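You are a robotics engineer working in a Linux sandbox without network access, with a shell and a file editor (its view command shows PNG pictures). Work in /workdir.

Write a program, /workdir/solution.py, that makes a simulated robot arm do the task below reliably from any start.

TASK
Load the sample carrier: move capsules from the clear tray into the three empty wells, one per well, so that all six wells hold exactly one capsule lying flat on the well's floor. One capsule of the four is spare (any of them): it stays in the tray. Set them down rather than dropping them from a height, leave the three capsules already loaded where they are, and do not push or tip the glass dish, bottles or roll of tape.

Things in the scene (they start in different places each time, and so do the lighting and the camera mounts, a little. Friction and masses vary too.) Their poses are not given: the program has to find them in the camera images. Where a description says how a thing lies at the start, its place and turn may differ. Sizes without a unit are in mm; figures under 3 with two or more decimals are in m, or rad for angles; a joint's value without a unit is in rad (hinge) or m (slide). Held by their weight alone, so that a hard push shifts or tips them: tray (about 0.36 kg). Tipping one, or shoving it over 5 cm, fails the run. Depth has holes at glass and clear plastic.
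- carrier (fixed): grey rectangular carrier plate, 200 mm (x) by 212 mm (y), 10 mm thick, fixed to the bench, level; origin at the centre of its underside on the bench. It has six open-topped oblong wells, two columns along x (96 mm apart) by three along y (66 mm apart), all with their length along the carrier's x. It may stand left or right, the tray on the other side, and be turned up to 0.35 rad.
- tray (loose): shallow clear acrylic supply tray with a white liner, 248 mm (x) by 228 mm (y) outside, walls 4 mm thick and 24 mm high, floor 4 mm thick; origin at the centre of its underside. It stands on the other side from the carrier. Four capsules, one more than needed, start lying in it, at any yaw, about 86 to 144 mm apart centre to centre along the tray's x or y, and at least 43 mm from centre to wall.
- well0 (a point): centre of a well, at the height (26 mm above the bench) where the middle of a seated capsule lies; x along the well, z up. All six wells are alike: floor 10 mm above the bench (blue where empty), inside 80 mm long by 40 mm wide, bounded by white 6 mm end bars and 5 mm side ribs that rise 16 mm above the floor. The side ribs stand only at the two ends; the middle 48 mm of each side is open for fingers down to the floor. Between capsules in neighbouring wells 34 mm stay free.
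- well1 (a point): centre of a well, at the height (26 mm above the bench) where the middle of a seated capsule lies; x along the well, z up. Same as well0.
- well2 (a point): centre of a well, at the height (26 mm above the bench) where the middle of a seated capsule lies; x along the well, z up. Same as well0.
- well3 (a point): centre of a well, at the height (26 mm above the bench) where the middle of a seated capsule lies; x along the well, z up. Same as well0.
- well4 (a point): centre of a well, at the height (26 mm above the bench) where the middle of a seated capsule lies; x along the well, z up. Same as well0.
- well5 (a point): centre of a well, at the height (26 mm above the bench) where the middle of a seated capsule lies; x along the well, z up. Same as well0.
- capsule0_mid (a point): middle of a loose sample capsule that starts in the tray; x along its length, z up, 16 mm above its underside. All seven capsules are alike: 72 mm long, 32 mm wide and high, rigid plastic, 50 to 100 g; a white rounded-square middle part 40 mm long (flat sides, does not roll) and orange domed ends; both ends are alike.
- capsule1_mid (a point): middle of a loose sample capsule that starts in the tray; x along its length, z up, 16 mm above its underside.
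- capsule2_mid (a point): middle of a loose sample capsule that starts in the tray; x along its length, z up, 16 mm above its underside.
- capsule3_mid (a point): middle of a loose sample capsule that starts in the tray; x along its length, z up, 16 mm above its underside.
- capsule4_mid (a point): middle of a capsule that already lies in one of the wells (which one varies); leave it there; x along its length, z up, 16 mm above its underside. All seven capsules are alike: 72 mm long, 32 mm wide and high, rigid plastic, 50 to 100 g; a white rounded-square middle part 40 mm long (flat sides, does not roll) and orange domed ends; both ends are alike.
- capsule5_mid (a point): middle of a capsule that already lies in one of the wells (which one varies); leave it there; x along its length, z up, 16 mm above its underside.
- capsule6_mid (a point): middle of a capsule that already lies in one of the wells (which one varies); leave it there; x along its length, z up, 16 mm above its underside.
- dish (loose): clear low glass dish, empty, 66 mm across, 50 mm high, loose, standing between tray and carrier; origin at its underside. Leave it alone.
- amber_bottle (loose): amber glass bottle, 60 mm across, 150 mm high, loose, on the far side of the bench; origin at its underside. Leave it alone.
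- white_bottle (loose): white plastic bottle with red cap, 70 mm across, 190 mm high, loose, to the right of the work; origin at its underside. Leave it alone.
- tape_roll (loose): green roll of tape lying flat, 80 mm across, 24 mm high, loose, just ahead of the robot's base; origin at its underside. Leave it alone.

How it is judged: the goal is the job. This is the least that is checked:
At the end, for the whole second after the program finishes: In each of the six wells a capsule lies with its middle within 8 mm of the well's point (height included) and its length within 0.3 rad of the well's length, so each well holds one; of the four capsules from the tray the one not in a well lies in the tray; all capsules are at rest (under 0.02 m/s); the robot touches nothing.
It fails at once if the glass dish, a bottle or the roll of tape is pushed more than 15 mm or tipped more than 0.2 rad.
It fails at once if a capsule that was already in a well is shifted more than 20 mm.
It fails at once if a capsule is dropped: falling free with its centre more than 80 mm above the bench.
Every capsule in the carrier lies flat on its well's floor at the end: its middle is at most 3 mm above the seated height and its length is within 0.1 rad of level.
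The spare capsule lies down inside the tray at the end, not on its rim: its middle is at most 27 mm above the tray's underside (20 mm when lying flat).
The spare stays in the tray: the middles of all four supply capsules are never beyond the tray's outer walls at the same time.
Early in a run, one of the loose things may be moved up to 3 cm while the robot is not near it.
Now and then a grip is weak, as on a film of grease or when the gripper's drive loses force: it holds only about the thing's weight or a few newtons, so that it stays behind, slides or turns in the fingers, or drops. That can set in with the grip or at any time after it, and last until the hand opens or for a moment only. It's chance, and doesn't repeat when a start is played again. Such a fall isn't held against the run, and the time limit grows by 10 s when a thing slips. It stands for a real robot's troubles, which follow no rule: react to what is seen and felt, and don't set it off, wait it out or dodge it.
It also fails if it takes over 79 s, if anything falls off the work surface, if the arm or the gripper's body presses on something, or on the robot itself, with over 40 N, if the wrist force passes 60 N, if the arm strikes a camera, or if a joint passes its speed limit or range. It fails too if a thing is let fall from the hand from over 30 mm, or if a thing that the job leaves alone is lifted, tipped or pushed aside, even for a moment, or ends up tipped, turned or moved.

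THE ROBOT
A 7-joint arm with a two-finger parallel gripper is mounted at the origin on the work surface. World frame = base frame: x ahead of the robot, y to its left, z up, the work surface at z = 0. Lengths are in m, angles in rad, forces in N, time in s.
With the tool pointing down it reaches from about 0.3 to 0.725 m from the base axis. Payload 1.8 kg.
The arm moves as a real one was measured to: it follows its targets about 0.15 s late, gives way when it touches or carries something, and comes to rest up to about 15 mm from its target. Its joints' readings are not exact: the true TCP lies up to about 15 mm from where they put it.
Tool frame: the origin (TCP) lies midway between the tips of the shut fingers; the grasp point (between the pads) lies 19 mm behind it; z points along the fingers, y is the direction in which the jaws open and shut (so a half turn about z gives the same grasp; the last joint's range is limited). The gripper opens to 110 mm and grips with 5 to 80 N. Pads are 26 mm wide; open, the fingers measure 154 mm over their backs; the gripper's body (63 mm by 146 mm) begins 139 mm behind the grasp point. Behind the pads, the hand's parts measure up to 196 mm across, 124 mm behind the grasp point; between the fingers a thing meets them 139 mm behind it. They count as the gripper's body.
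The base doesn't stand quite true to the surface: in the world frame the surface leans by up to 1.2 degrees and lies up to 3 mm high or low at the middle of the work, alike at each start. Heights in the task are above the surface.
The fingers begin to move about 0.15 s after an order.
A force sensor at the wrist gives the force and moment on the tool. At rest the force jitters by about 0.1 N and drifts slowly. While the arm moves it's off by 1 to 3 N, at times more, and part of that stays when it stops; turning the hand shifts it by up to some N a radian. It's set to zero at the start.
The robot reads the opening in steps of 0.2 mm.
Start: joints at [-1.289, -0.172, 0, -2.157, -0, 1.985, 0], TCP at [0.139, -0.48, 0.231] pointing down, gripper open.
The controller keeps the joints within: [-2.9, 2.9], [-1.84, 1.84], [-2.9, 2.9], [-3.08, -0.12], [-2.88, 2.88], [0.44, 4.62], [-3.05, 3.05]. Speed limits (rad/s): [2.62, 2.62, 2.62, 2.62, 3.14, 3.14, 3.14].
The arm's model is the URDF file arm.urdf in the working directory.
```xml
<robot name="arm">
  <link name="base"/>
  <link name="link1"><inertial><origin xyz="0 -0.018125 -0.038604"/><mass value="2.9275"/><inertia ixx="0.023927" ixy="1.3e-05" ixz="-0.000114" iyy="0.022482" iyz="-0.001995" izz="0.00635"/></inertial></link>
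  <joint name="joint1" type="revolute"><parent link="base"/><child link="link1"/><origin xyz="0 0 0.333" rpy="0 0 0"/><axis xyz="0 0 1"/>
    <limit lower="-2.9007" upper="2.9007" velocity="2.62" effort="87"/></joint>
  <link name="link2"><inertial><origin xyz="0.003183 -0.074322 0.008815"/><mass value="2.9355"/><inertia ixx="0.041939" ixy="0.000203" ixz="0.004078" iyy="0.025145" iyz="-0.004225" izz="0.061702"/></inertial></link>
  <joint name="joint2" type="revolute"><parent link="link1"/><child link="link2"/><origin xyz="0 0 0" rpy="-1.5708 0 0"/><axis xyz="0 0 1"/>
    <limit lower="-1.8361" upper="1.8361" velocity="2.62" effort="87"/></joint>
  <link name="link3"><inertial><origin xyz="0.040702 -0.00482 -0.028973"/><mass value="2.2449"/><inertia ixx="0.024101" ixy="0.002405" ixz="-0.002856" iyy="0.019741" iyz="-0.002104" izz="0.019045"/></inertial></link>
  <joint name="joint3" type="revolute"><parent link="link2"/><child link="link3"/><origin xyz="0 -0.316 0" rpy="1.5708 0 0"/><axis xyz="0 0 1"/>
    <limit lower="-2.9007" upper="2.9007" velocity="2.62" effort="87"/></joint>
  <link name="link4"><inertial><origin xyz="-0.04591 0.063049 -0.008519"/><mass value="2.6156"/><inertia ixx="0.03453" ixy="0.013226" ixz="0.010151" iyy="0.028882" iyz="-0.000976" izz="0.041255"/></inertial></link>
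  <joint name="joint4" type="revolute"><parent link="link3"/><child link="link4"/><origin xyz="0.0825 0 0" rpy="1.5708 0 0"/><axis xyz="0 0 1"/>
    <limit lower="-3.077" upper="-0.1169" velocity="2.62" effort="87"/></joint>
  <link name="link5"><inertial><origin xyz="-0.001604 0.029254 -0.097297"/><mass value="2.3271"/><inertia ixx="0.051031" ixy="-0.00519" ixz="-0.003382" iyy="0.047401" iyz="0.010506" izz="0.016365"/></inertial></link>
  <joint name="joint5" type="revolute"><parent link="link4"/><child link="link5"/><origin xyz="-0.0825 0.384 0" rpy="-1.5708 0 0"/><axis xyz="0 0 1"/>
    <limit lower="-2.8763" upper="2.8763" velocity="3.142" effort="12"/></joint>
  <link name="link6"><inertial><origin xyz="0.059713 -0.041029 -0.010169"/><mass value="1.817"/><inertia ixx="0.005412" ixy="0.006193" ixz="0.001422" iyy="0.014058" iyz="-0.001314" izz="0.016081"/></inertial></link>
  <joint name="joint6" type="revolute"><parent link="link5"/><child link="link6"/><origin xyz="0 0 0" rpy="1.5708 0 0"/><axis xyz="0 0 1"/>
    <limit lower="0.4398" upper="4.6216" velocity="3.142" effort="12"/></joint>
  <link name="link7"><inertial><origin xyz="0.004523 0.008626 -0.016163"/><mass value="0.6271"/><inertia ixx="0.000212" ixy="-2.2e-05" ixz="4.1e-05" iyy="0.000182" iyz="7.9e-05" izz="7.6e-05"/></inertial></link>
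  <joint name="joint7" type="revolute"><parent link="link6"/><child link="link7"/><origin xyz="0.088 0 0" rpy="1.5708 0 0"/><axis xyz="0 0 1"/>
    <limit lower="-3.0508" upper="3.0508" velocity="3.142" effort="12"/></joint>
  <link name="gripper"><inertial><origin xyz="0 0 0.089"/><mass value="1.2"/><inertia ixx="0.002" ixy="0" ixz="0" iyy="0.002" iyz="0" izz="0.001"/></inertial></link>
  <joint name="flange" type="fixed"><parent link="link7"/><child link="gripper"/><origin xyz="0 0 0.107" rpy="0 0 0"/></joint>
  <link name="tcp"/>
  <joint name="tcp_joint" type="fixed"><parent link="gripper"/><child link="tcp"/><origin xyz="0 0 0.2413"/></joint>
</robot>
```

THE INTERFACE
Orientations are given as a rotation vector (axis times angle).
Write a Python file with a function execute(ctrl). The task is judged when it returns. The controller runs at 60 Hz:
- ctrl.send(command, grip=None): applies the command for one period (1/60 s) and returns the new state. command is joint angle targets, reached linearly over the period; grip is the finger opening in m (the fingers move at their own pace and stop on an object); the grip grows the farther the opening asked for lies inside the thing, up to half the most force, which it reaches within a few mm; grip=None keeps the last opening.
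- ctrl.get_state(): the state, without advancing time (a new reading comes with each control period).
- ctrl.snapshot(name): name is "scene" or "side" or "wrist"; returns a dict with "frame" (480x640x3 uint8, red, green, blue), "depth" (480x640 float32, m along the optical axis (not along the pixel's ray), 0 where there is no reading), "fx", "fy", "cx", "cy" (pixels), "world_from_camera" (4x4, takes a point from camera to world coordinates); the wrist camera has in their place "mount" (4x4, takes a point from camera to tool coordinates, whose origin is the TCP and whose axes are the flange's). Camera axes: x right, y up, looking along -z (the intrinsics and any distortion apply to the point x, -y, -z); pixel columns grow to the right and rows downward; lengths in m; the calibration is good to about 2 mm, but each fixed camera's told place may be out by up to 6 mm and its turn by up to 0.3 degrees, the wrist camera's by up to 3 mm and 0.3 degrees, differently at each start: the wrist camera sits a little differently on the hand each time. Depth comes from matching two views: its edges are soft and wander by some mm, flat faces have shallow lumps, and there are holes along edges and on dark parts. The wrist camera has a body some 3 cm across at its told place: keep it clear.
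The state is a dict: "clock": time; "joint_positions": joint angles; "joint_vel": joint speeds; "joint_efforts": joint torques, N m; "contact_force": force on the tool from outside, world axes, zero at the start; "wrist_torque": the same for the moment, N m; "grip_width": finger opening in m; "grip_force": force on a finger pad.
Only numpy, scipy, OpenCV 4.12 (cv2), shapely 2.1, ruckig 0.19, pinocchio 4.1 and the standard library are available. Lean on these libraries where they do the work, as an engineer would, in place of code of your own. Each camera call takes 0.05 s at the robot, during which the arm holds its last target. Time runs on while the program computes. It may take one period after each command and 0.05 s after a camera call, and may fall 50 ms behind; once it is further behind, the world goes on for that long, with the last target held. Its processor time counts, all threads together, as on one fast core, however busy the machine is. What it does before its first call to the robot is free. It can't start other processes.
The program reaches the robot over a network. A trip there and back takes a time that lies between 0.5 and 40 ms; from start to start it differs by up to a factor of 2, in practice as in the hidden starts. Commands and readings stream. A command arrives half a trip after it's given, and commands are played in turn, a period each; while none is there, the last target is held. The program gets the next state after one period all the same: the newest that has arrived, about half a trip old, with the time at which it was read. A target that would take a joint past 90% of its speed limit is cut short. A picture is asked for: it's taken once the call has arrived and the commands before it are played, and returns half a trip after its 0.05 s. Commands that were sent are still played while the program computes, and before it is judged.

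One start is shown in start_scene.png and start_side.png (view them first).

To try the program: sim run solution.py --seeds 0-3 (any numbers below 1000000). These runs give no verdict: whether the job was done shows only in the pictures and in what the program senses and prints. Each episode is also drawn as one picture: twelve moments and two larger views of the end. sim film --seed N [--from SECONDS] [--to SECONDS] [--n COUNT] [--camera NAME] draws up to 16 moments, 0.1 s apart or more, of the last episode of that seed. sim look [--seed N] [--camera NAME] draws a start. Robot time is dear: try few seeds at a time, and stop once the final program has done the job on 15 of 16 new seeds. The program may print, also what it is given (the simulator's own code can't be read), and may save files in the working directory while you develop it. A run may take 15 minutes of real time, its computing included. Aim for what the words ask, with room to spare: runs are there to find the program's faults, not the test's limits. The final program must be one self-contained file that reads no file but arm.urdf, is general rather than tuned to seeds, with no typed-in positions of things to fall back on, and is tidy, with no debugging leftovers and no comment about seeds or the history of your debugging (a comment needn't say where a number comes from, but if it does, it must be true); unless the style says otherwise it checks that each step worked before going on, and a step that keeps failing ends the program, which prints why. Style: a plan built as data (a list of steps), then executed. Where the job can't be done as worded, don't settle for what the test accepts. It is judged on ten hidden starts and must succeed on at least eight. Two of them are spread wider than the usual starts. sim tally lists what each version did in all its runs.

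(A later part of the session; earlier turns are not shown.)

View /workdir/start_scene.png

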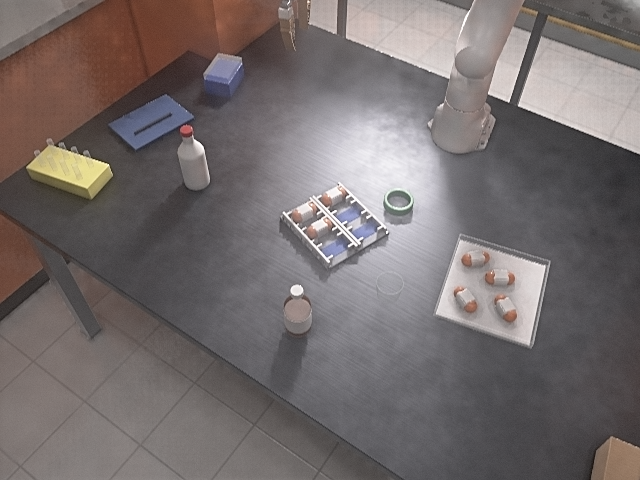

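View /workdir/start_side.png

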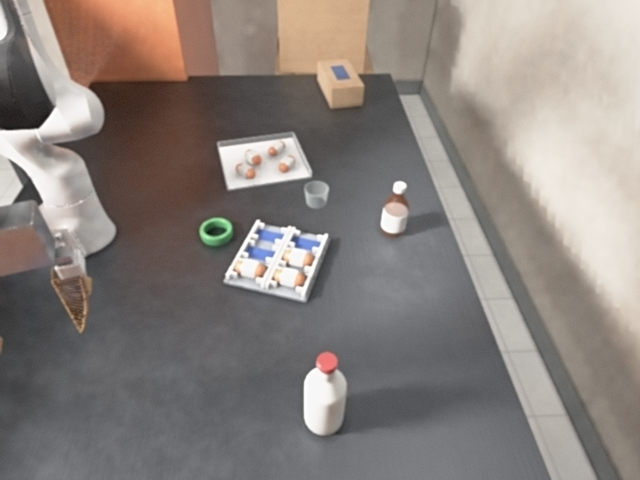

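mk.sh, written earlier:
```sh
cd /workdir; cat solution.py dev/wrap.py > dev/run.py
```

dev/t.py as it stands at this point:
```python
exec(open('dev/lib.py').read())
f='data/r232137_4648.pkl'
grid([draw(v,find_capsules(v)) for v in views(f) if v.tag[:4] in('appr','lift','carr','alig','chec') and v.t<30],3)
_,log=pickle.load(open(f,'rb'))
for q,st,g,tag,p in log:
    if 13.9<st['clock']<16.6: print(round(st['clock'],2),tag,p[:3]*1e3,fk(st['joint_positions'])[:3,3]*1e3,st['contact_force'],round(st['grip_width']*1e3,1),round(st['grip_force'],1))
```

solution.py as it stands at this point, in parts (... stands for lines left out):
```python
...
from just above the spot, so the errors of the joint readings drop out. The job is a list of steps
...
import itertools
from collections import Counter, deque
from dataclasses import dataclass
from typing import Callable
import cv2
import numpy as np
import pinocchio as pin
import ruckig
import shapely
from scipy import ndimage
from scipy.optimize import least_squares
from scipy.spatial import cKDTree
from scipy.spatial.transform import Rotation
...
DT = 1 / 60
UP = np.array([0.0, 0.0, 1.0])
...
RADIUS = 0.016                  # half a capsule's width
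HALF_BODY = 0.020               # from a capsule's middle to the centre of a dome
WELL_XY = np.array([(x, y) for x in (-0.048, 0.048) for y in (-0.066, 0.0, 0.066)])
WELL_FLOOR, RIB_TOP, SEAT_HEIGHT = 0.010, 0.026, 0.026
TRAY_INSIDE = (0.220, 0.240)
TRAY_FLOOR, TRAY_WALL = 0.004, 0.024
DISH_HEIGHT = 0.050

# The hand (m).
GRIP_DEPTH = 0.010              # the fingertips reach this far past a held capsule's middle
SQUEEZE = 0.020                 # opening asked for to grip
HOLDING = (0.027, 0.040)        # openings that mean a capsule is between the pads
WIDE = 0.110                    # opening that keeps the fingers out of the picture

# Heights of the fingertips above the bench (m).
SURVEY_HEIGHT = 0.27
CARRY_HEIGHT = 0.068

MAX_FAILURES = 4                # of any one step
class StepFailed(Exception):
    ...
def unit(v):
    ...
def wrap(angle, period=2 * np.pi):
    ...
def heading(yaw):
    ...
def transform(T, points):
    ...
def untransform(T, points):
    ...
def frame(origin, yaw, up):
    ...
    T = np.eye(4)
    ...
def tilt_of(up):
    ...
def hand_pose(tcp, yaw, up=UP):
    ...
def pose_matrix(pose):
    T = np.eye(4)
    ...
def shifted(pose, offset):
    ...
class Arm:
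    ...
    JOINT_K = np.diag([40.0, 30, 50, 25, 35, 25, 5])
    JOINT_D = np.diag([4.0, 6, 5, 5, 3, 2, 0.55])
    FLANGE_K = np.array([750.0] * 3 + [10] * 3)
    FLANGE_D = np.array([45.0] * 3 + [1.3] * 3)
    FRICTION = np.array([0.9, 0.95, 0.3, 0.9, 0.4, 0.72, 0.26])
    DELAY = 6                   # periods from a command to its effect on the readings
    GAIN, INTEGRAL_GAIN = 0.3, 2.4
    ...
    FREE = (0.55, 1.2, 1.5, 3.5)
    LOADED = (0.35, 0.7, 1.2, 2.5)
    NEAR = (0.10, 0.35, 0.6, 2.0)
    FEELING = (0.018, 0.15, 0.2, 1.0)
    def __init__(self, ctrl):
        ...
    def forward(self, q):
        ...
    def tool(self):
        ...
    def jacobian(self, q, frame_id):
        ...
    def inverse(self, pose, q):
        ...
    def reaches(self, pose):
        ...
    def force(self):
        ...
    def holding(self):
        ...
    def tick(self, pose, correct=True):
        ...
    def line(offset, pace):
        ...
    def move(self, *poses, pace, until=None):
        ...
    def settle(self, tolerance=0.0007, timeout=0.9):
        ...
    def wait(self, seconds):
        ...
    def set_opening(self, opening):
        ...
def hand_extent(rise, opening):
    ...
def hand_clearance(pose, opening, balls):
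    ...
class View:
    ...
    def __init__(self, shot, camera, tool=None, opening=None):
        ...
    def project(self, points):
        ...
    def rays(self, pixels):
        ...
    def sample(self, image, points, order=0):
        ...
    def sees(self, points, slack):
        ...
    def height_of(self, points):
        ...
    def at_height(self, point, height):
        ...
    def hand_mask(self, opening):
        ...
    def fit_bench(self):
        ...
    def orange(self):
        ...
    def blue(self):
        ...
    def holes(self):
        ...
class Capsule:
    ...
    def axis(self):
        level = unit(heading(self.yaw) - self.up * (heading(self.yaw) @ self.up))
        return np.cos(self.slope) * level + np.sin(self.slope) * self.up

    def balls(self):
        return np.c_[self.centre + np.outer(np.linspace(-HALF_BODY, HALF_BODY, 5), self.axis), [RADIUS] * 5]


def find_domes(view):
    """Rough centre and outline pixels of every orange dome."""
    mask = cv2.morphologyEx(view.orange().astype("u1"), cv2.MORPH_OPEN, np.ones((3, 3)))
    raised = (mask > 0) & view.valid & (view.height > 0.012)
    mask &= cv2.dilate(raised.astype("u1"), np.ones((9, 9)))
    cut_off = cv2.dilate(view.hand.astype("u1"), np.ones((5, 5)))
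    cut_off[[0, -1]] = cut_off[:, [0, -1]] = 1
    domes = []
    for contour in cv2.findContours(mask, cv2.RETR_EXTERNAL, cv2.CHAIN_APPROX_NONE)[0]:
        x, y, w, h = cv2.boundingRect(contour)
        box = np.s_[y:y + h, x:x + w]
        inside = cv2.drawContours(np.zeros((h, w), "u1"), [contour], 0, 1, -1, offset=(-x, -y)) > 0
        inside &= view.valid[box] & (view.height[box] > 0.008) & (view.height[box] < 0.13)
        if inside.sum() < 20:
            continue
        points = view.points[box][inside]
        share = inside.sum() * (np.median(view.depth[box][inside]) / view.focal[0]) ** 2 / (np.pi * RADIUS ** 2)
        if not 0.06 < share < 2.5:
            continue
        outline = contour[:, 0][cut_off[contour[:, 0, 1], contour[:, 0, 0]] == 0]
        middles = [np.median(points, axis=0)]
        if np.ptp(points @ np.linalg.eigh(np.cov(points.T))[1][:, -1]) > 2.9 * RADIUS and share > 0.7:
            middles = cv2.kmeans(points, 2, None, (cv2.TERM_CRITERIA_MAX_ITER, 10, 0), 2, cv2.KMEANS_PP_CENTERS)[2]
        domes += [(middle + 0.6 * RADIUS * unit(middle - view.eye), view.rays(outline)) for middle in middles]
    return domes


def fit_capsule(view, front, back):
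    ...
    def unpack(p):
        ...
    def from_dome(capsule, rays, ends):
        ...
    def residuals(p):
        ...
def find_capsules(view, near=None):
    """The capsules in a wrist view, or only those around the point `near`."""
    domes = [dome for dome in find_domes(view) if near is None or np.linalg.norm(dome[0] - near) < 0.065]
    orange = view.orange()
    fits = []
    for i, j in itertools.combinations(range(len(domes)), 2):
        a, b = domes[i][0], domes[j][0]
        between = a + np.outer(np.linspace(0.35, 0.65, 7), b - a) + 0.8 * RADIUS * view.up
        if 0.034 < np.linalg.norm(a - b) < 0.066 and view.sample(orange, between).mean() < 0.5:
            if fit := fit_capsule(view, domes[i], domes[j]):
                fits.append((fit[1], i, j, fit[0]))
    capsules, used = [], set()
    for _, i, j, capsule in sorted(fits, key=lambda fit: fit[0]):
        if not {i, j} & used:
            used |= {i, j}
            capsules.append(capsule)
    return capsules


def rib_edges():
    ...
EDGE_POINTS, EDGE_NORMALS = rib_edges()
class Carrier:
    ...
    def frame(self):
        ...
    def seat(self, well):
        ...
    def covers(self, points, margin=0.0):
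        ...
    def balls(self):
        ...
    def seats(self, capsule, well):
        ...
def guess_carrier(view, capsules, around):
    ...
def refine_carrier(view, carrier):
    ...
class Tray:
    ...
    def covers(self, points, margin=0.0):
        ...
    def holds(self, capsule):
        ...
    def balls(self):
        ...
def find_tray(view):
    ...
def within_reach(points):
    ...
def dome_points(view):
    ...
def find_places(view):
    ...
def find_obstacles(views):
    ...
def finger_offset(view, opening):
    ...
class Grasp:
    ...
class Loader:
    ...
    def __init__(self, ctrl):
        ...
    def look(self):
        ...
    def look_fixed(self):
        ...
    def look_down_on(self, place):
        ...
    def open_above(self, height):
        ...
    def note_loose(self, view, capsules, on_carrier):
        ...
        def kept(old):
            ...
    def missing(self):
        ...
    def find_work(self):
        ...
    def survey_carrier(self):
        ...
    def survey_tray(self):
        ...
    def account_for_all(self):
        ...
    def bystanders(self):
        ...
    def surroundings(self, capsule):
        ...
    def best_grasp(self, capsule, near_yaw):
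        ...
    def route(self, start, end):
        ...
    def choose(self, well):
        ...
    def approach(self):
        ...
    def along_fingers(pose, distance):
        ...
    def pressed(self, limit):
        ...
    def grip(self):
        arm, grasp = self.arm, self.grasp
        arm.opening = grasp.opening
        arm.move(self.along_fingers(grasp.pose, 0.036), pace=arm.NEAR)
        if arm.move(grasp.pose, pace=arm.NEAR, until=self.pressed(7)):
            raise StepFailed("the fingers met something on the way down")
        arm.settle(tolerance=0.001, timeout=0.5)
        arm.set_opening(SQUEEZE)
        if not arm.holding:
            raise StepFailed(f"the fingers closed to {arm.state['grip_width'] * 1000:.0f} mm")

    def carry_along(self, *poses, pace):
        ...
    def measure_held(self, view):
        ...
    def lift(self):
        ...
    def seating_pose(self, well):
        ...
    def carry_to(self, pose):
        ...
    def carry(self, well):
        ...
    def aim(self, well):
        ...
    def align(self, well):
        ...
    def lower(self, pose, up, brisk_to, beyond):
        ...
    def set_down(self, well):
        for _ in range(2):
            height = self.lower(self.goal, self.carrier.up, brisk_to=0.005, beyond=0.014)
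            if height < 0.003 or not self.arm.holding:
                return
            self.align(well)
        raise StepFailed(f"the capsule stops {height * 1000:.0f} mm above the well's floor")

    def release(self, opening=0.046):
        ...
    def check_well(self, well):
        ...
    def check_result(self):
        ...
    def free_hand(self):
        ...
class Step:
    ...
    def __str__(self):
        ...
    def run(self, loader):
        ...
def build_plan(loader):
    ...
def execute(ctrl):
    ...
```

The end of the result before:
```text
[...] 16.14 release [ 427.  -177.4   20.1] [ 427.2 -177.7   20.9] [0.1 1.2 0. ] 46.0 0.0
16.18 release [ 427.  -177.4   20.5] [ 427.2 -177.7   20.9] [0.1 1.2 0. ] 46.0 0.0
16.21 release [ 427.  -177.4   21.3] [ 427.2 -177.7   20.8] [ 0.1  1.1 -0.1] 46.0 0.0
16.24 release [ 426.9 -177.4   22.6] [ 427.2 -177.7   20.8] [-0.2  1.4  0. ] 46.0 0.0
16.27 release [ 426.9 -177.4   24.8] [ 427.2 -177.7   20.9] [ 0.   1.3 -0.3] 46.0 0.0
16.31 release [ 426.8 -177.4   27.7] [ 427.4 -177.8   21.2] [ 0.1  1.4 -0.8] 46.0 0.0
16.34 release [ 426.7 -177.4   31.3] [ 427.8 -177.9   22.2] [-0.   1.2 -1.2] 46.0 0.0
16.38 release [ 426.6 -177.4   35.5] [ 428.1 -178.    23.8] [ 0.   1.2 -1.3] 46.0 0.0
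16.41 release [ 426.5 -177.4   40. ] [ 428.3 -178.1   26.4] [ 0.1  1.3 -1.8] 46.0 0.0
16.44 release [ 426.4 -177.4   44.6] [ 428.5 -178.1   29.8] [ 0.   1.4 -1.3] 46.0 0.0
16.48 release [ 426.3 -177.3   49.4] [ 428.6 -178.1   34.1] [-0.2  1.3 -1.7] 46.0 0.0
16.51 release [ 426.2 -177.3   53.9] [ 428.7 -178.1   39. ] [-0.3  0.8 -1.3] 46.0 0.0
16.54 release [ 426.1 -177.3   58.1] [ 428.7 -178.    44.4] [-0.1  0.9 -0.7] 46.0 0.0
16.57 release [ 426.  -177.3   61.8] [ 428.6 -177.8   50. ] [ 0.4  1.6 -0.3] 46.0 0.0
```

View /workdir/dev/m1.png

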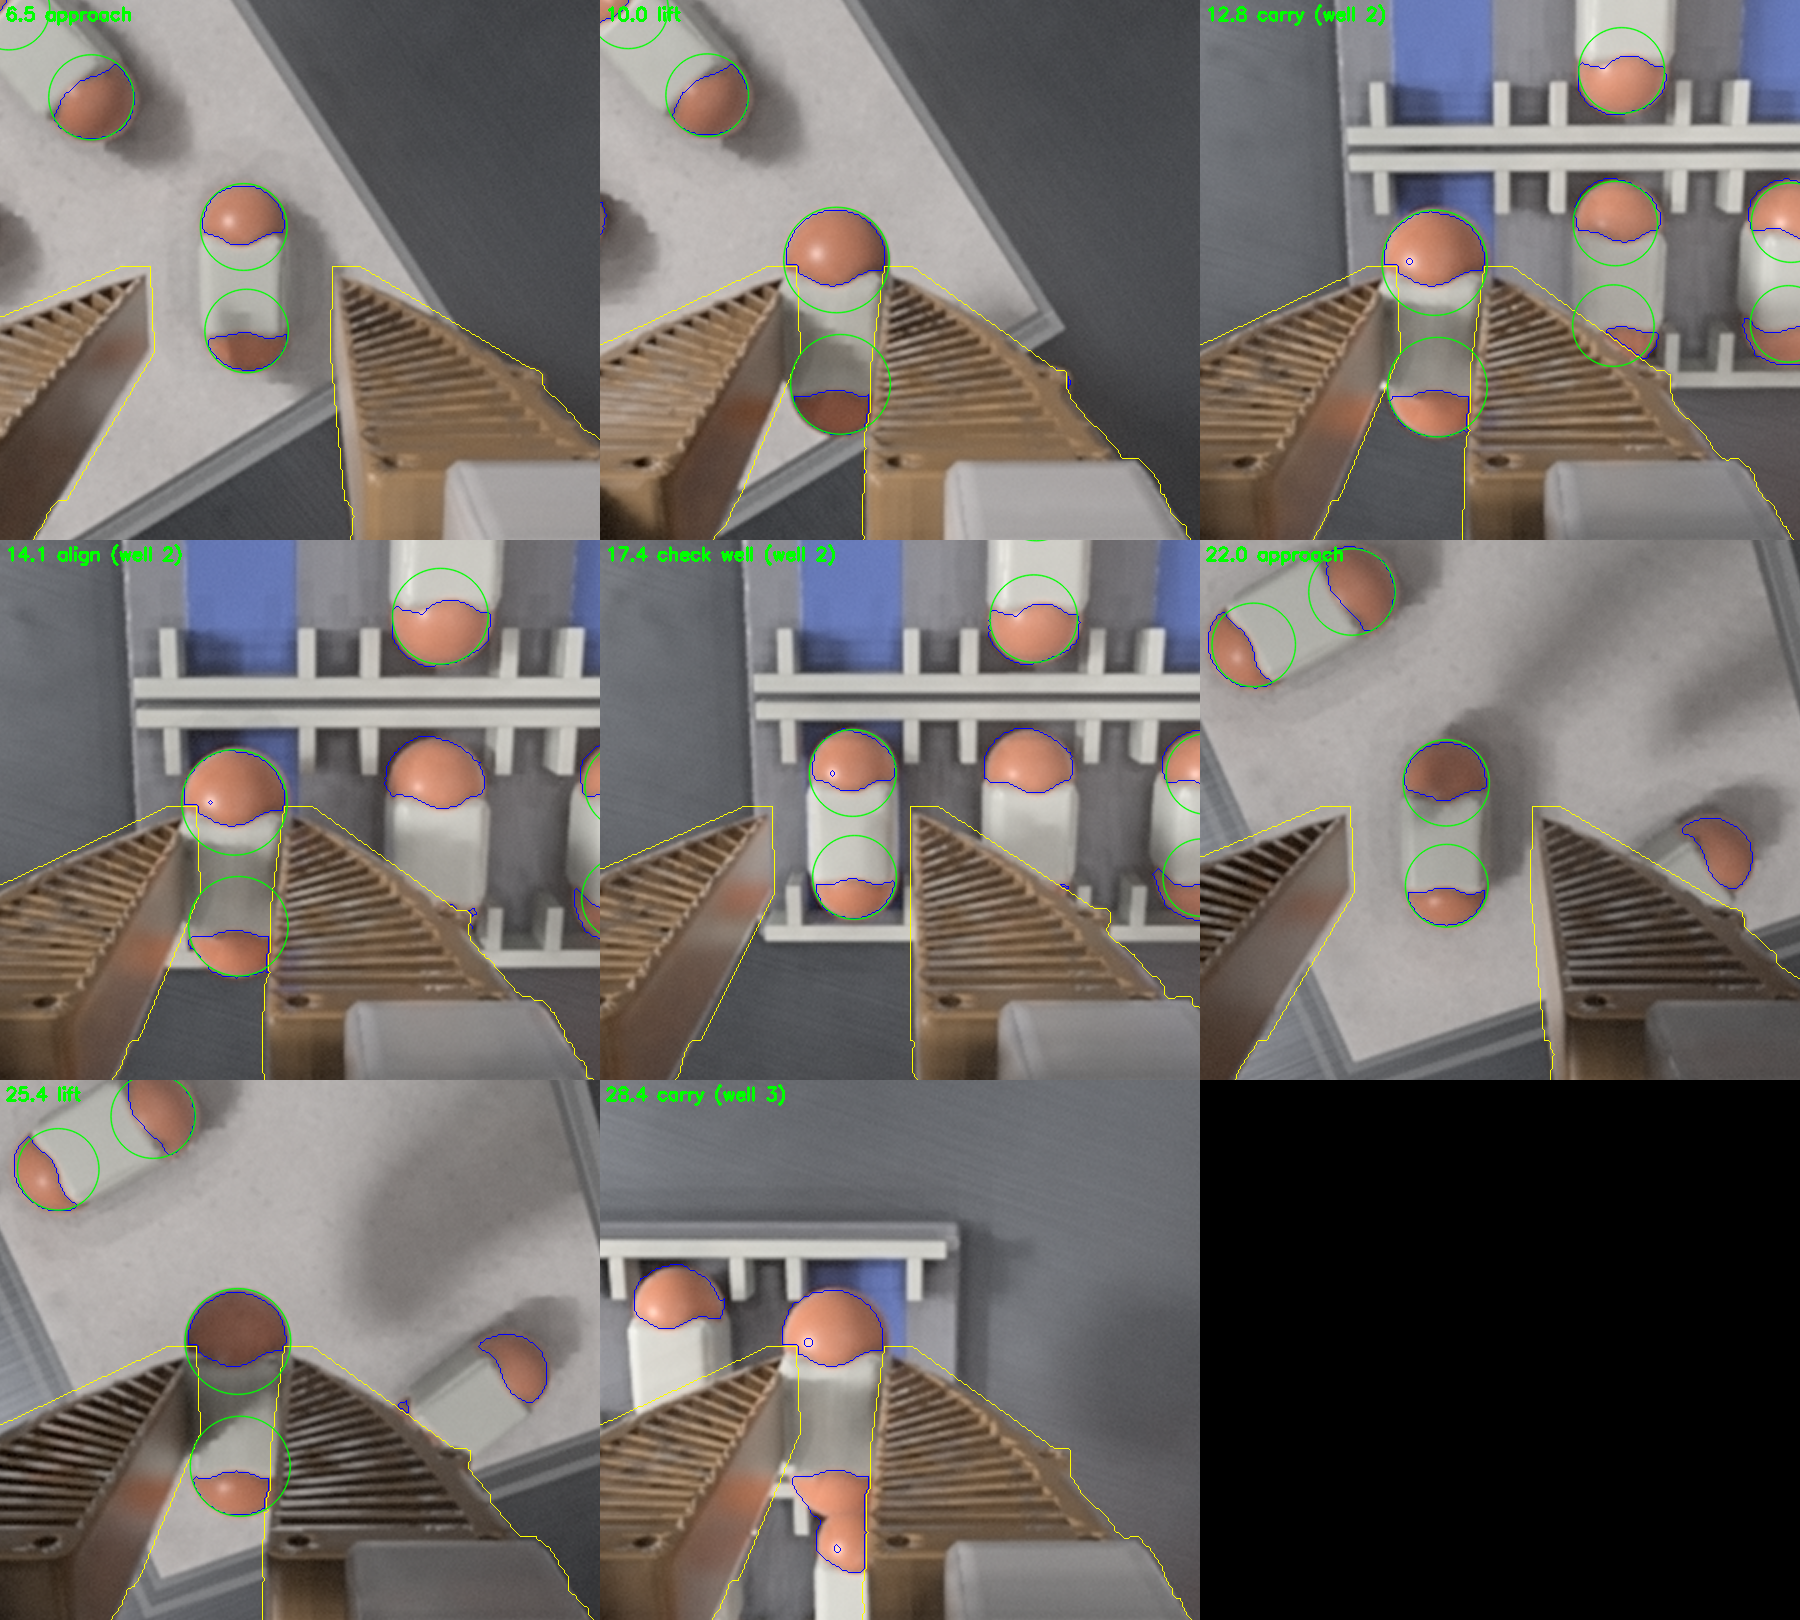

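```bash
cd /workdir; python3 - <<'E'
s=open('solution.py').read()
def rep(a,b):
    global s
    assert s.count(a)==1,a
    s=s.replace(a,b)
rep('''def find_domes(view):
    """Rough centre and outline pixels of every orange dome."""''','''def find_domes(view, near):
    """Rough centre and rays through the outline of every orange dome, or of those around `near`."""''')
rep('''    cut_off = cv2.dilate(view.hand.astype("u1"), np.ones((5, 5)))
''','''    others = np.zeros(mask.shape, bool)
    if near is not None:
        others[raised] = np.linalg.norm(view.points[raised] - near, axis=1) > 0.052
        mask[others] = 0
    cut_off = cv2.dilate((view.hand | others).astype("u1"), np.ones((5, 5)))
''')
rep('''        if np.ptp(points @ np.linalg.eigh(np.cov(points.T))[1][:, -1]) > 2.9 * RADIUS and share > 0.7:
''','''        if np.linalg.eigvalsh(np.cov(points.T))[-1] > (0.75 * RADIUS) ** 2:     # two domes that run together
''')
rep("domes = [dome for dome in find_domes(view) if near is None or np.linalg.norm(dome[0] - near) < 0.065]","domes = find_domes(view, near)")
rep("HOLDING = (0.027, 0.040)        # openings","HOLDING = (0.022, 0.040)        # openings")
rep('''        arm.set_opening(SQUEEZE)
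        if not arm.holding:
            raise StepFailed(f"the fingers closed to {arm.state['grip_width'] * 1000:.0f} mm")
''','''        for _ in range(2):
            arm.set_opening(SQUEEZE)
            width, force = arm.state["grip_width"], arm.state["grip_force"]
            if arm.holding and force > FIRM:
                return
            arm.set_opening(grasp.opening)
        raise StepFailed(f"the fingers closed to {width * 1000:.0f} mm with {force:.0f} N")
''')
rep('''WIDE = 0.110 ''','''FIRM = 15.0                     # least force on a pad (N) for a grip to count
WIDE = 0.110 ''')
open('solution.py','w').write(s)
E
cat > dev/t.py <<'E'
exec(open('dev/lib.py').read())
f='data/r232137_4648.pkl'
for v in views(f):
    if v.tag[:4] in('lift','carr','alig'):
        print(v.tag,[(untransform(v.tool,c.centre)*1e3,round(c.slope,3)) for c in find_capsules(v,transform(v.tool,np.array([0,0,-.01])))],end=' ')
        print()
    else: print(v.tag,len(find_domes(v,None)),len(find_capsules(v)))
E
python3 dev/t.py; sh dev/mk.sh; sim run dev/run.py --seeds 1-3
```

```text
find work 2 0
survey carrier 7 3
survey tray 13 5
approach 6 3
lift [(array([ -0.5,  -0. , -10.1]), np.float64(-0.001))] 
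carry (well 2) [(array([ -0.2,  -3.8, -10. ]), np.float64(-0.033))] 
align (well 2) [(array([  0.8,  -2.4, -10.1]), np.float64(-0.031))] 
check well (well 2) 7 3
survey tray 12 4
approach 5 2
lift [(array([ -0.5,   0.1, -10.5]), np.float64(-0.016))] 
carry (well 3) [] 
survey tray 12 4
approach 6 2
lift [(array([-0.5, -0.5, -9.9]), np.float64(-0.007))] 
carry (well 3) [] 
survey tray 12 4
approach 7 2
lift [(array([ -0.9,  -0.1, -10.2]), np.float64(-0.002))] 
carry (well 3) [] 
survey tray 12 4
approach 6 2
lift [(array([-0.9,  0. , -9.9]), np.float64(-0.005))] 
seed 1: stopped at 99.01 s: out of time (99.01 s, 0.63 s of it while the program computed)
  peaks (forces smoothed over 0.04 s; joint_speed as a share of its limit): {'wrist_N': 6.12, 'joint_speed': 0.56}
  printed:
    Traceback (most recent call last):
      File "/workdir/dev/run.py", line 1086, in execute
        try: _execute(C())
             ~~~~~~~~^^^^^
      File "/workdir/dev/run.py", line 1042, in execute
        step.run(loader)
        ~~~~~~~~^^^^^^^^
      File "/workdir/dev/run.py", line 1071, in r
        try: run(s,l)
             ~~~^^^^^
      File "/workdir/dev/run.py", line 1018, in run
        return self.action(loader) if self.well is None else self.action(loader, self.well)
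               ~~~~~~~~~~~^^^^^^^^
      File "/workdir/dev/run.py", line 1002, in free_hand
        self.carry_to(above)
        ~~~~~~~~~~~~~^^^^^^^
      File "/workdir/dev/run.py", line 913, in carry_to
        self.carry_along(middle, pose, pace=self.arm.LOADED)
        ~~~~~~~~~~~~~~~~^^^^^^^^^^^^^^^^^^^^^^^^^^^^^^^^^^^^
      File "/workdir/dev/run.py", line 878, in carry_along
        if self.arm.move(*poses, pace=pace, until=lambda: not self.arm.holding):
           ~~~~~~~~~~~~~^^^^^^^^^^^^^^^^^^^^^^^^^^^^^^^^^^^^^^^^^^^^^^^^^^^^^^^
      File "/workdir/dev/run.py", line 224, in move
        self.tick(pose)
        ~~~~~~~~~^^^^^^
      File "/workdir/dev/run.py", line 198, in tick
        self.state = self.ctrl.send(np.clip(self.command, self.low - 0.04, self.high + 0.04), self.opening)
                     ~~~~~~~~~~~~~~^^^^^^^^^^^^^^^^^^^^^^^^^^^^^^^^^^^^^^^^^^^^^^^^^^^^^^^^^^^^^^^^^^^^^^^^
      File "/workdir/dev/run.py", line 1065, in send
        st=ctrl.send(q,g); log.append((np.array(q),st,g,cur[0],L[0].arm.pose.copy())); return st
    Over: ended
    
    During handling of the above exception, another exception occurred:
    
    Traceback (most recent call last):
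      File "/workdir/dev/run.py", line 1089, in execute
        fn=f'data/r{int(_time.time()*10)%10**6}_{_os.getpid()}.pkl'; _pk.dump((shots,log),open(fn,'wb')); print(fn)
                                                                     ~~~~~~~~^^^^^^^^^^^^^^^^^^^^^^^^^^^
    OSError: [Errno 27] File too large
      0.0 find work            F[0. 0. 0.] 
      0.3 survey carrier       F[2.6 3.8 1.4] {0, 1, 4} loose 0
      2.6 survey tray          F[3.  3.6 1.3] {0, 1, 4} loose 4
      4.6 account for all      F[0. 0. 0.] {0, 1, 4} loose 4
      4.6 choose (well 2)      F[0. 0. 0.] [574.3 198.8  36.5] h19.5 sl0.02 yaw0.92 op0.056 cl12.0 sc7.0
      4.6 approach             F[3.1 1.1 2.9] [572.7 200.7  33. ] h19.6 sl-0.01 yaw0.92 op0.056 cl12.8 sc7.0
      6.5 grip                 F[0.6 0.6 1.5] w29.9 f40.0 err[ 0.5  0.7 -0.3]
      8.8 lift                 F[0.8 0.6 2.3] 
      9.4 s  lift failed: the capsule slipped out of the hand
      9.4 free hand            F[1.6 0.8 3. ] 
     10.9 survey tray          F[2.6 1.4 3.8] {0, 1, 4} loose 4
     12.9 account for all      F[0. 0. 0.] {0, 1, 4} loose 4
     12.9 choose (well 2)      F[0. 0. 0.] [574.9 198.1  36.7] h19.7 sl0.00 yaw0.93 op0.056 cl11.3 sc7.0
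     12.9 approach             F[2.5 1.1 2.1] [573.2 200.4  33. ] h19.7 sl0.02 yaw0.92 op0.056 cl12.3 sc7.0
     14.8 grip                 F[0.5 0.6 1.2] w29.6 f40.0 err[ 0.6  0.4 -0.3]
     17.1 lift                 F[0.6 0.8 2.8] held[-0.4 -0.3 -9.9] 0.00 f40.0
     18.3 carry (well 2)       F[2.8 2.2 1.7] held[ -1.2  -0.  -10. ] 0.00 f40.0 off[-1.5 -3.6 53.2]
     21.1 align (well 2)       F[0.7 0.5 1. ] held[-0.9 -0.6 -4.3] 0.00 f40.0 off[ 0.1  0.4 24.4]
     23.5 set down (well 2)    F[ 1.6  1.8 10.4]  off[ 0.4 -0.5 -0.5]
     25.1 release              F[1.  0.4 3.7] 
     26.2 check well (well 2)  F[0.8 0.4 1.7] [ 0.5 -1.2 -0.2]0.00
     26.9 survey tray          F[1.5 3.5 3.5] {0, 1, 2, 4} loose 3
     29.4 account for all      F[0. 0. 0.] {0, 1, 2, 4} loose 3
     29.4 choose (well 3)      F[0. 0. 0.] [479.4 291.9  34.8] h19.5 sl-0.03 yaw-0.43 op0.056 cl16.9 sc7.0
     29.4 approach             F[1.5 2.1 3. ] [476.1 295.4  33. ] h19.7 sl0.00 yaw-0.44 op0.056 cl15.2 sc7.0
     31.5 grip                 F[0.4 0.4 1. ] w29.6 f40.0 err[ 0.6  0.2 -0.4]
     33.7 lift                 F[0.8 0.8 2.9] held[-0.9 -0.6 -4.3] 0.00 f40.0
     34.9 s  lift failed: no capsule is seen sitting properly in the hand
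     34.9 free hand            F[ 2.6  1.9 10.1] 
     40.0 survey tray          F[1.3 2.1 3.9] {0, 1, 2, 4} loose 3
     42.0 account for all      F[0. 0. 0.] {0, 1, 2, 4} loose 3
     42.0 choose (well 3)      F[0. 0. 0.] [478.6 296.   35.6] h19.9 sl0.01 yaw-0.43 op0.056 cl18.2 sc7.0
     42.0 approach             F[0.9 2.  2.7] [474.  299.1  32.4] h19.5 sl0.00 yaw-0.44 op0.056 cl15.5 sc7.0
     44.0 grip                 F[0.5 0.6 1.2] w29.6 f40.0 err[ 0.7  0.1 -0.4]
     46.2 lift                 F[0.7 0.8 2.6] held[-0.9 -0.6 -4.3] 0.00 f40.0
     47.4 s  lift failed: no capsule is seen sitting properly in the hand
     47.4 free hand            F[2.1 1.3 9. ] 
     52.4 survey tray          F[1.3 1.4 3.8] {0, 1, 2, 4} loose 3
     54.5 account for all      F[0. 0. 0.] {0, 1, 2, 4} loose 3
     54.5 choose (well 3)      F[0. 0. 0.] [479.1 295.9  35.6] h19.9 sl-0.01 yaw-0.44 op0.056 cl17.8 sc7.0
     54.5 approach             F[1.5 1.8 3.1] [474.9 298.9  32.8] h19.7 sl-0.01 yaw-0.45 op0.056 cl15.4 sc7.0
     56.5 grip                 F[0.6 0.7 1.4] w29.6 f40.0 err[ 0.6  0.2 -0.4]
     58.7 lift                 F[0.9 1.1 3. ] held[  0.    0.  -10.2] 0.00 f40.0
     59.9 carry (well 3)       F[1.3 2.1 1.1] held[  0.    0.  -10.2] 0.00 f40.0 off[ 1.1  0.6 51.6]
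     62.9 s  carry (well 3) failed: no capsule is seen sitting properly in the hand
     62.9 free hand            F[2.8 2.4 9.9] 
     70.1 survey tray          F[2.8 1.3 3.8] {0, 1, 2, 4} loose 3
     72.3 account for all      F[0. 0. 0.] {0, 1, 2, 4} loose 3
     72.3 choose (well 3)      F[0. 0. 0.] [569.6 198.3  36.4] h19.6 sl0.01 yaw0.31 op0.056 cl15.1 sc7.0
     72.3 approach             F[2.9 1.5 2.7] [567.9 200.7  33. ] h19.7 sl0.01 yaw0.31 op0.056 cl16.4 sc7.0
     74.2 grip                 F[0.5 0.5 1.2] w29.6 f40.0 err[ 0.5  0.6 -0.3]
     76.5 lift                 F[1.  0.9 3. ] held[-1.  -0.2 -9.8] 0.00 f40.0
     77.7 carry (well 3)       F[2.  2.4 1.1] held[-1.  -0.2 -9.8] 0.00 f40.0 off[ 0.2 -0.3 51.7]
     80.2 s  carry (well 3) failed: no capsule is seen sitting properly in the hand
     80.2 free hand            F[ 2.5  2.2 10.4] 
     87.4 survey tray          F[2.2 0.9 4.1] {0, 1, 2, 4} loose 3
     89.6 account for all      F[0. 0. 0.] {0, 1, 2, 4} loose 3
     89.6 choose (well 3)      F[0. 0. 0.] [569.2 198.2  36.6] h19.8 sl0.02 yaw0.29 op0.056 cl15.0 sc7.0
     89.6 approach             F[3.5 1.2 2.7] [567.5 200.4  32.7] h19.5 sl0.02 yaw0.30 op0.056 cl15.9 sc7.0
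     91.5 grip                 F[0.8 0.8 1.2] w29.6 f40.0 err[ 0.6  0.5 -0.3]
     93.8 lift                 F[1.1 0.8 2.9] held[ -0.6   0.4 -10.4] 0.00 f40.0
     95.0 carry (well 3)       F[2.  2.2 1.2] held[ -0.6   0.4 -10.4] 0.00 f40.0 off[ 0.2 -0.2 51.7]
     97.6 s  carry (well 3) failed: no capsule is seen sitting properly in the hand
     97.6 free hand            F[0.7 2.2 1.7] 
seed 2: stopped at 89.00 s: out of time (89.0 s, 0.72 s of it while the program computed)
  peaks (forces smoothed over 0.04 s; joint_speed as a share of its limit): {'wrist_N': 4.79, 'joint_speed': 0.63}
  printed:
      0.0 find work            F[0. 0. 0.] 
      0.2 survey carrier       F[1.8 3.3 1.8] {1, 2, 4} loose 0
      3.1 survey tray          F[2.  3.3 1.5] {1, 2, 4} loose 4
      4.9 account for all      F[0. 0. 0.] {1, 2, 4} loose 4
      4.9 choose (well 0)      F[0. 0. 0.] [ 559.6 -297.3   24. ] h20.1 sl0.02 yaw-1.03 op0.056 cl9.6 sc7.0
      4.9 approach             F[1.7 1.4 3. ] [ 560.7 -290.6   23.6] h20.1 sl0.00 yaw-1.04 op0.056 cl15.2 sc7.0
      6.8 grip                 F[0.8 0.7 1.3] w29.9 f40.0 err[ 0.8 -0.6 -0.4]
      9.0 lift                 F[1.  0.7 3. ] 
     10.2 s  lift failed: no capsule is seen sitting properly in the hand
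     10.2 free hand            F[1.7 1.  8.3] 
     15.2 survey tray          F[2.3 1.2 4. ] {1, 2, 4} loose 4
     17.1 account for all      F[0. 0. 0.] {1, 2, 4} loose 4
     17.1 choose (well 0)      F[0. 0. 0.] [ 555.8 -290.8   23.7] h20.0 sl0.05 yaw-1.04 op0.056 cl12.7 sc7.0
     17.1 approach             F[1.5 1.2 2.7] [ 556.1 -284.    23.1] h20.0 sl-0.01 yaw-1.04 op0.056 cl18.7 sc7.0
     18.8 grip                 F[1.2 1.8 1.2] w29.9 f40.0 err[ 0.6 -1.2 -0.3]
     21.1 lift                 F[0.8 0.6 3.4] held[ -0.9  -0.3 -11.1] 0.00 f40.0
     22.2 carry (well 0)       F[1.3 2.3 1.1] held[  0.2  -1.1 -11.2] 0.00 f40.0 off[ 4.3 -3.2 53.3]
     24.4 align (well 0)       F[0.4 0.9 1.1] held[  0.2  -1.1 -11.2] 0.00 f40.0 off[ 0.6  0.5 23.8]
     25.7 s  align (well 0) failed: no capsule is seen sitting properly in the hand
     25.7 free hand            F[2.2 2.4 7.8] 
     32.3 survey tray          F[1.1 1.2 4.2] {1, 2, 4} loose 4
     34.0 account for all      F[0. 0. 0.] {1, 2, 4} loose 4
     34.0 choose (well 0)      F[0. 0. 0.] [ 517.8 -277.4   23.1] h20.1 sl0.02 yaw-0.31 op0.056 cl11.4 sc7.0
     34.0 approach             F[1.7 1.6 3.5] [ 518.4 -272.2   23.1] h20.1 sl0.01 yaw-0.31 op0.056 cl16.6 sc7.0
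     35.8 grip                 F[2.1 2.1 1.2] w29.9 f40.0 err[ 0.7 -0.6 -0.4]
     38.0 lift                 F[1.  0.6 3.2] held[  0.4  -1.5 -10.6] 0.00 f40.0
     39.2 carry (well 0)       F[1.2 2.7 1. ] held[  0.5  -1.5 -10.8] 0.00 f40.0 off[-0.4 -0.7 52.1]
     41.3 align (well 0)       F[0.5 0.5 0.9] held[  0.5  -1.5 -10.8] 0.00 f40.0 off[ 0.7  0.2 23.9]
     42.6 s  align (well 0) failed: no capsule is seen sitting properly in the hand
     42.6 free hand            F[2.9 2.2 9.8] 
     49.3 survey tray          F[1.3 1.6 4. ] {1, 2, 4} loose 4
     50.9 account for all      F[0. 0. 0.] {1, 2, 4} loose 4
     50.9 choose (well 0)      F[0. 0. 0.] [ 518.2 -278.2   23.3] h20.4 sl0.01 yaw-0.31 op0.056 cl10.5 sc7.0
     50.9 approach             F[1.3 1.  3. ] [ 518.7 -273.    23. ] h20.0 sl0.02 yaw-0.30 op0.056 cl15.7 sc7.0
     52.7 grip                 F[1.8 2.1 1.1] w29.9 f40.0 err[ 0.8 -0.5 -0.4]
     54.9 lift                 F[1.  0.6 3. ] held[  1.   -2.6 -10.6] 0.00 f40.0
     56.1 carry (well 0)       F[1.2 2.3 1.2] held[  1.   -2.6 -10.6] 0.00 f40.0 off[-0.5 -0.8 52.1]
     58.2 s  carry (well 0) failed: no capsule is seen sitting properly in the hand
     58.2 free hand            F[2.4 2.5 8.7] 
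     64.6 survey tray          F[1.3 1.1 3.8] {1, 2, 4} loose 4
     66.3 account for all      F[0. 0. 0.] {1, 2, 4} loose 4
     66.3 choose (well 0)      F[0. 0. 0.] [ 518.2 -277.9   22.8] h19.9 sl0.03 yaw-0.31 op0.056 cl11.0 sc7.0
     66.3 approach             F[1.  1.1 3.3] [ 518.7 -272.8   23.2] h20.2 sl0.00 yaw-0.31 op0.056 cl16.2 sc7.0
     68.1 grip                 F[2.  1.9 1.3] w29.9 f40.0 err[ 0.9 -0.3 -0.4]
     70.3 lift                 F[0.7 0.7 2.4] held[  1.   -2.6 -10.6] 0.00 f0.0
     70.9 s  lift failed: the capsule slipped out of the hand
     70.9 free hand            F[1.4 1.1 3.2] 
     72.4 survey tray          F[1.2 1.3 4.5] {1, 2, 4} loose 4
     74.1 account for all      F[0. 0. 0.] {1, 2, 4} loose 4
     74.1 choose (well 0)      F[0. 0. 0.] [ 517.4 -278.8   22.5] h19.7 sl0.01 yaw-0.32 op0.056 cl9.2 sc7.0
     74.1 approach             F[1.9 1.  3.1] [ 518.3 -273.8   23.2] h20.2 sl0.02 yaw-0.31 op0.056 cl14.5 sc7.0
     75.9 grip                 F[1.9 2.1 1.2] w29.8 f40.0 err[ 0.8 -0.5 -0.4]
     78.1 lift                 F[0.6 0.7 3. ] held[  1.   -2.6 -10.6] 0.00 f40.0
     79.2 s  lift failed: no capsule is seen sitting properly in the hand
     79.2 free hand            F[ 3.1  1.4 11.7] 
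     84.1 survey tray          F[1.5 0.9 4.8] {1, 2, 4} loose 4
     85.8 account for all      F[0. 0. 0.] {1, 2, 4} loose 4
     85.8 choose (well 0)      F[0. 0. 0.] [ 518.5 -277.4   22.7] h19.8 sl0.04 yaw-0.33 op0.056 cl11.1 sc7.0
     85.8 approach             F[1.8 1.4 3. ] [ 518.1 -272.    22.7] h20.1 sl0.01 yaw-0.32 op0.056 cl16.3 sc7.0
     87.4 grip                 F[0.7 0.7 1.2] w55.9 f0.0 err[ 0.6 -0.9 -0.7]
    data/r233765_6353.pkl
seed 3: stopped at 79.00 s: out of time (79.0 s, 0.79 s of it while the program computed)
  peaks (forces smoothed over 0.04 s; joint_speed as a share of its limit): {'wrist_N': 5.92, 'joint_speed': 0.48}
  printed:
      0.0 find work            F[0. 0. 0.] 
      0.2 survey carrier       F[2.3 2.2 2.1] {0, 1, 4} loose 2
      2.5 survey tray          F[2.2 3.  1.1] {0, 1, 4} loose 2
      3.7 s  survey tray failed: the tray is not wholly in view
      3.7 free hand            F[0.5 0.9 2.2] 
      4.7 survey tray          F[1.  4.4 2. ] {0, 1, 4} loose 4
      6.4 account for all      F[0. 0. 0.] {0, 1, 4} loose 4
      6.4 choose (well 2)      F[0. 0. 0.] [571.6 206.8  34.6] h19.6 sl-0.01 yaw-0.77 op0.056 cl7.4 sc7.0
      6.4 approach             F[1.5 1.2 2.8] [569.3 208.1  32.6] h19.9 sl0.03 yaw-0.78 op0.048 cl7.6 sc5.8
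      8.6 grip                 F[0.6 0.5 1.4] w29.9 f40.0 err[ 0.8  0.5 -0.4]
     10.8 lift                 F[0.7 0.6 2.7] held[  0.4  -1.4 -10.3] 0.00 f40.0
     12.0 carry (well 2)       F[3.2 2.2 1.5] held[ -1.7   0.4 -10.3] 0.00 f40.0 off[ 0.2 -5.4 51.4]
     14.7 align (well 2)       F[0.7 0.8 1.1] held[  0.2  -1.9 -10.5] 0.00 f40.0 off[ 1.4 -0.3 24. ]
     16.9 set down (well 2)    F[ 4.   0.6 15.1]  off[ 0.2 -0.2 -0.3]
     18.3 release              F[0.8 0.5 3.6] 
     19.5 check well (well 2)  F[1.4 0.4 1.3] [-2.6 -2.7 -0.1]0.02
     20.1 survey tray          F[2.1 3.3 3.5] {0, 1, 2, 4} loose 3
     22.4 account for all      F[0. 0. 0.] {0, 1, 2, 4} loose 3
     22.4 choose (well 3)      F[0. 0. 0.] [613.3 289.5  37.3] h20.0 sl0.04 yaw0.95 op0.056 cl7.3 sc7.0
     22.4 approach             F[2.9 1.8 2.9] [609.6 293.4  34.7] h19.9 sl-0.01 yaw0.96 op0.056 cl7.6 sc7.0
     24.3 grip                 F[0.5 1.8 1.2] w29.9 f40.0 err[ 0.8  0.3 -0.6]
     26.5 lift                 F[0.7 0.5 2.4] held[  0.2  -1.9 -10.5] 0.00 f40.0
     27.7 s  lift failed: no capsule is seen sitting properly in the hand
     27.7 free hand            F[ 3.   1.1 10.8] 
     33.2 survey tray          F[2.8 1.6 2.9] {0, 1, 2, 4} loose 3
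     35.4 account for all      F[0. 0. 0.] {0, 1, 2, 4} loose 3
     35.4 choose (well 3)      F[0. 0. 0.] [598.7 258.9  36.7] h20.2 sl0.00 yaw0.94 op0.056 cl13.7 sc7.0
     35.4 approach             F[2.6 2.1 2.6] [595.7 262.5  34.1] h20.1 sl-0.01 yaw0.94 op0.056 cl15.1 sc7.0
     37.2 grip                 F[0.7 2.  1.2] w29.9 f40.0 err[ 0.9  0.5 -0.4]
     39.4 lift                 F[0.7 0.5 3.2] held[ -0.4  -0.9 -10.3] 0.00 f40.0
     40.6 carry (well 3)       F[1.5 2.6 1.6] held[ -0.4  -0.9 -10.3] 0.00 f40.0 off[ 0.7  1.4 51.4]
     43.2 s  carry (well 3) failed: no capsule is seen sitting properly in the hand
     43.2 free hand            F[ 3.1  2.4 11.2] 
     50.3 survey tray          F[1.9 0.9 3.4] {0, 1, 2, 4} loose 3
     52.3 account for all      F[0. 0. 0.] {0, 1, 2, 4} loose 3
     52.3 choose (well 3)      F[0. 0. 0.] [580.6 202.6  34.9] h19.8 sl0.02 yaw0.06 op0.056 cl25.5 sc7.0
     52.3 approach             F[2.8 1.1 2.8] [578.9 204.7  32.5] h19.9 sl0.02 yaw0.06 op0.056 cl26.5 sc7.0
     54.0 grip                 F[0.6 1.2 1.3] w29.9 f40.0 err[ 0.9  0.5 -0.3]
     56.3 lift                 F[0.8 0.8 2.8] held[ -0.4  -0.9 -10.3] 0.00 f40.0
     57.4 s  lift failed: no capsule is seen sitting properly in the hand
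     57.4 free hand            F[2.2 1.1 8.1] 
     62.7 survey tray          F[2.4 1.2 3.4] {0, 1, 2, 4} loose 3
     64.8 account for all      F[0. 0. 0.] {0, 1, 2, 4} loose 3
     64.8 choose (well 3)      F[0. 0. 0.] [584.6 212.3  35.1] h19.8 sl0.02 yaw0.05 op0.056 cl32.2 sc7.0
     64.8 approach             F[2.9 1.4 3.4] [582.5 214.4  32.8] h20.0 sl0.04 yaw0.05 op0.056 cl34.5 sc7.0
     66.6 grip                 F[0.6 1.3 1.4] w29.9 f40.0 err[ 1.   0.3 -0.3]
     68.8 lift                 F[0.6 0.6 2.8] held[ -0.4  -0.9 -10.3] 0.00 f40.0
     70.0 s  lift failed: no capsule is seen sitting properly in the hand
     70.0 free hand            F[2.2 0.7 8.2] 
     74.9 survey tray          F[2.4 1.5 3.5] {0, 1, 2, 4} loose 3
     77.1 account for all      F[0. 0. 0.] {0, 1, 2, 4} loose 3
     77.1 choose (well 3)      F[0. 0. 0.] [583.9 212.6  34.9] h19.6 sl0.02 yaw0.05 op0.056 cl32.9 sc7.0
     77.1 approach             F[2.9 1.2 2.8] [581.6 214.8  32.8] h20.0 sl-0.00 yaw0.04 op0.056 cl35.6 sc7.0
     78.8 grip                 F[0.2 0.2 0.5] w60.0 f0.0 err[ 1.2 -3.3 47.2]
    data/r233562_6354.pkl
seed 1 drawn, picture: /workdir/pics/film_6_1.png
seed 2 drawn, picture: /workdir/pics/film_6_2.png
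seed 3 drawn, picture: /workdir/pics/film_6_3.png
3 run
```

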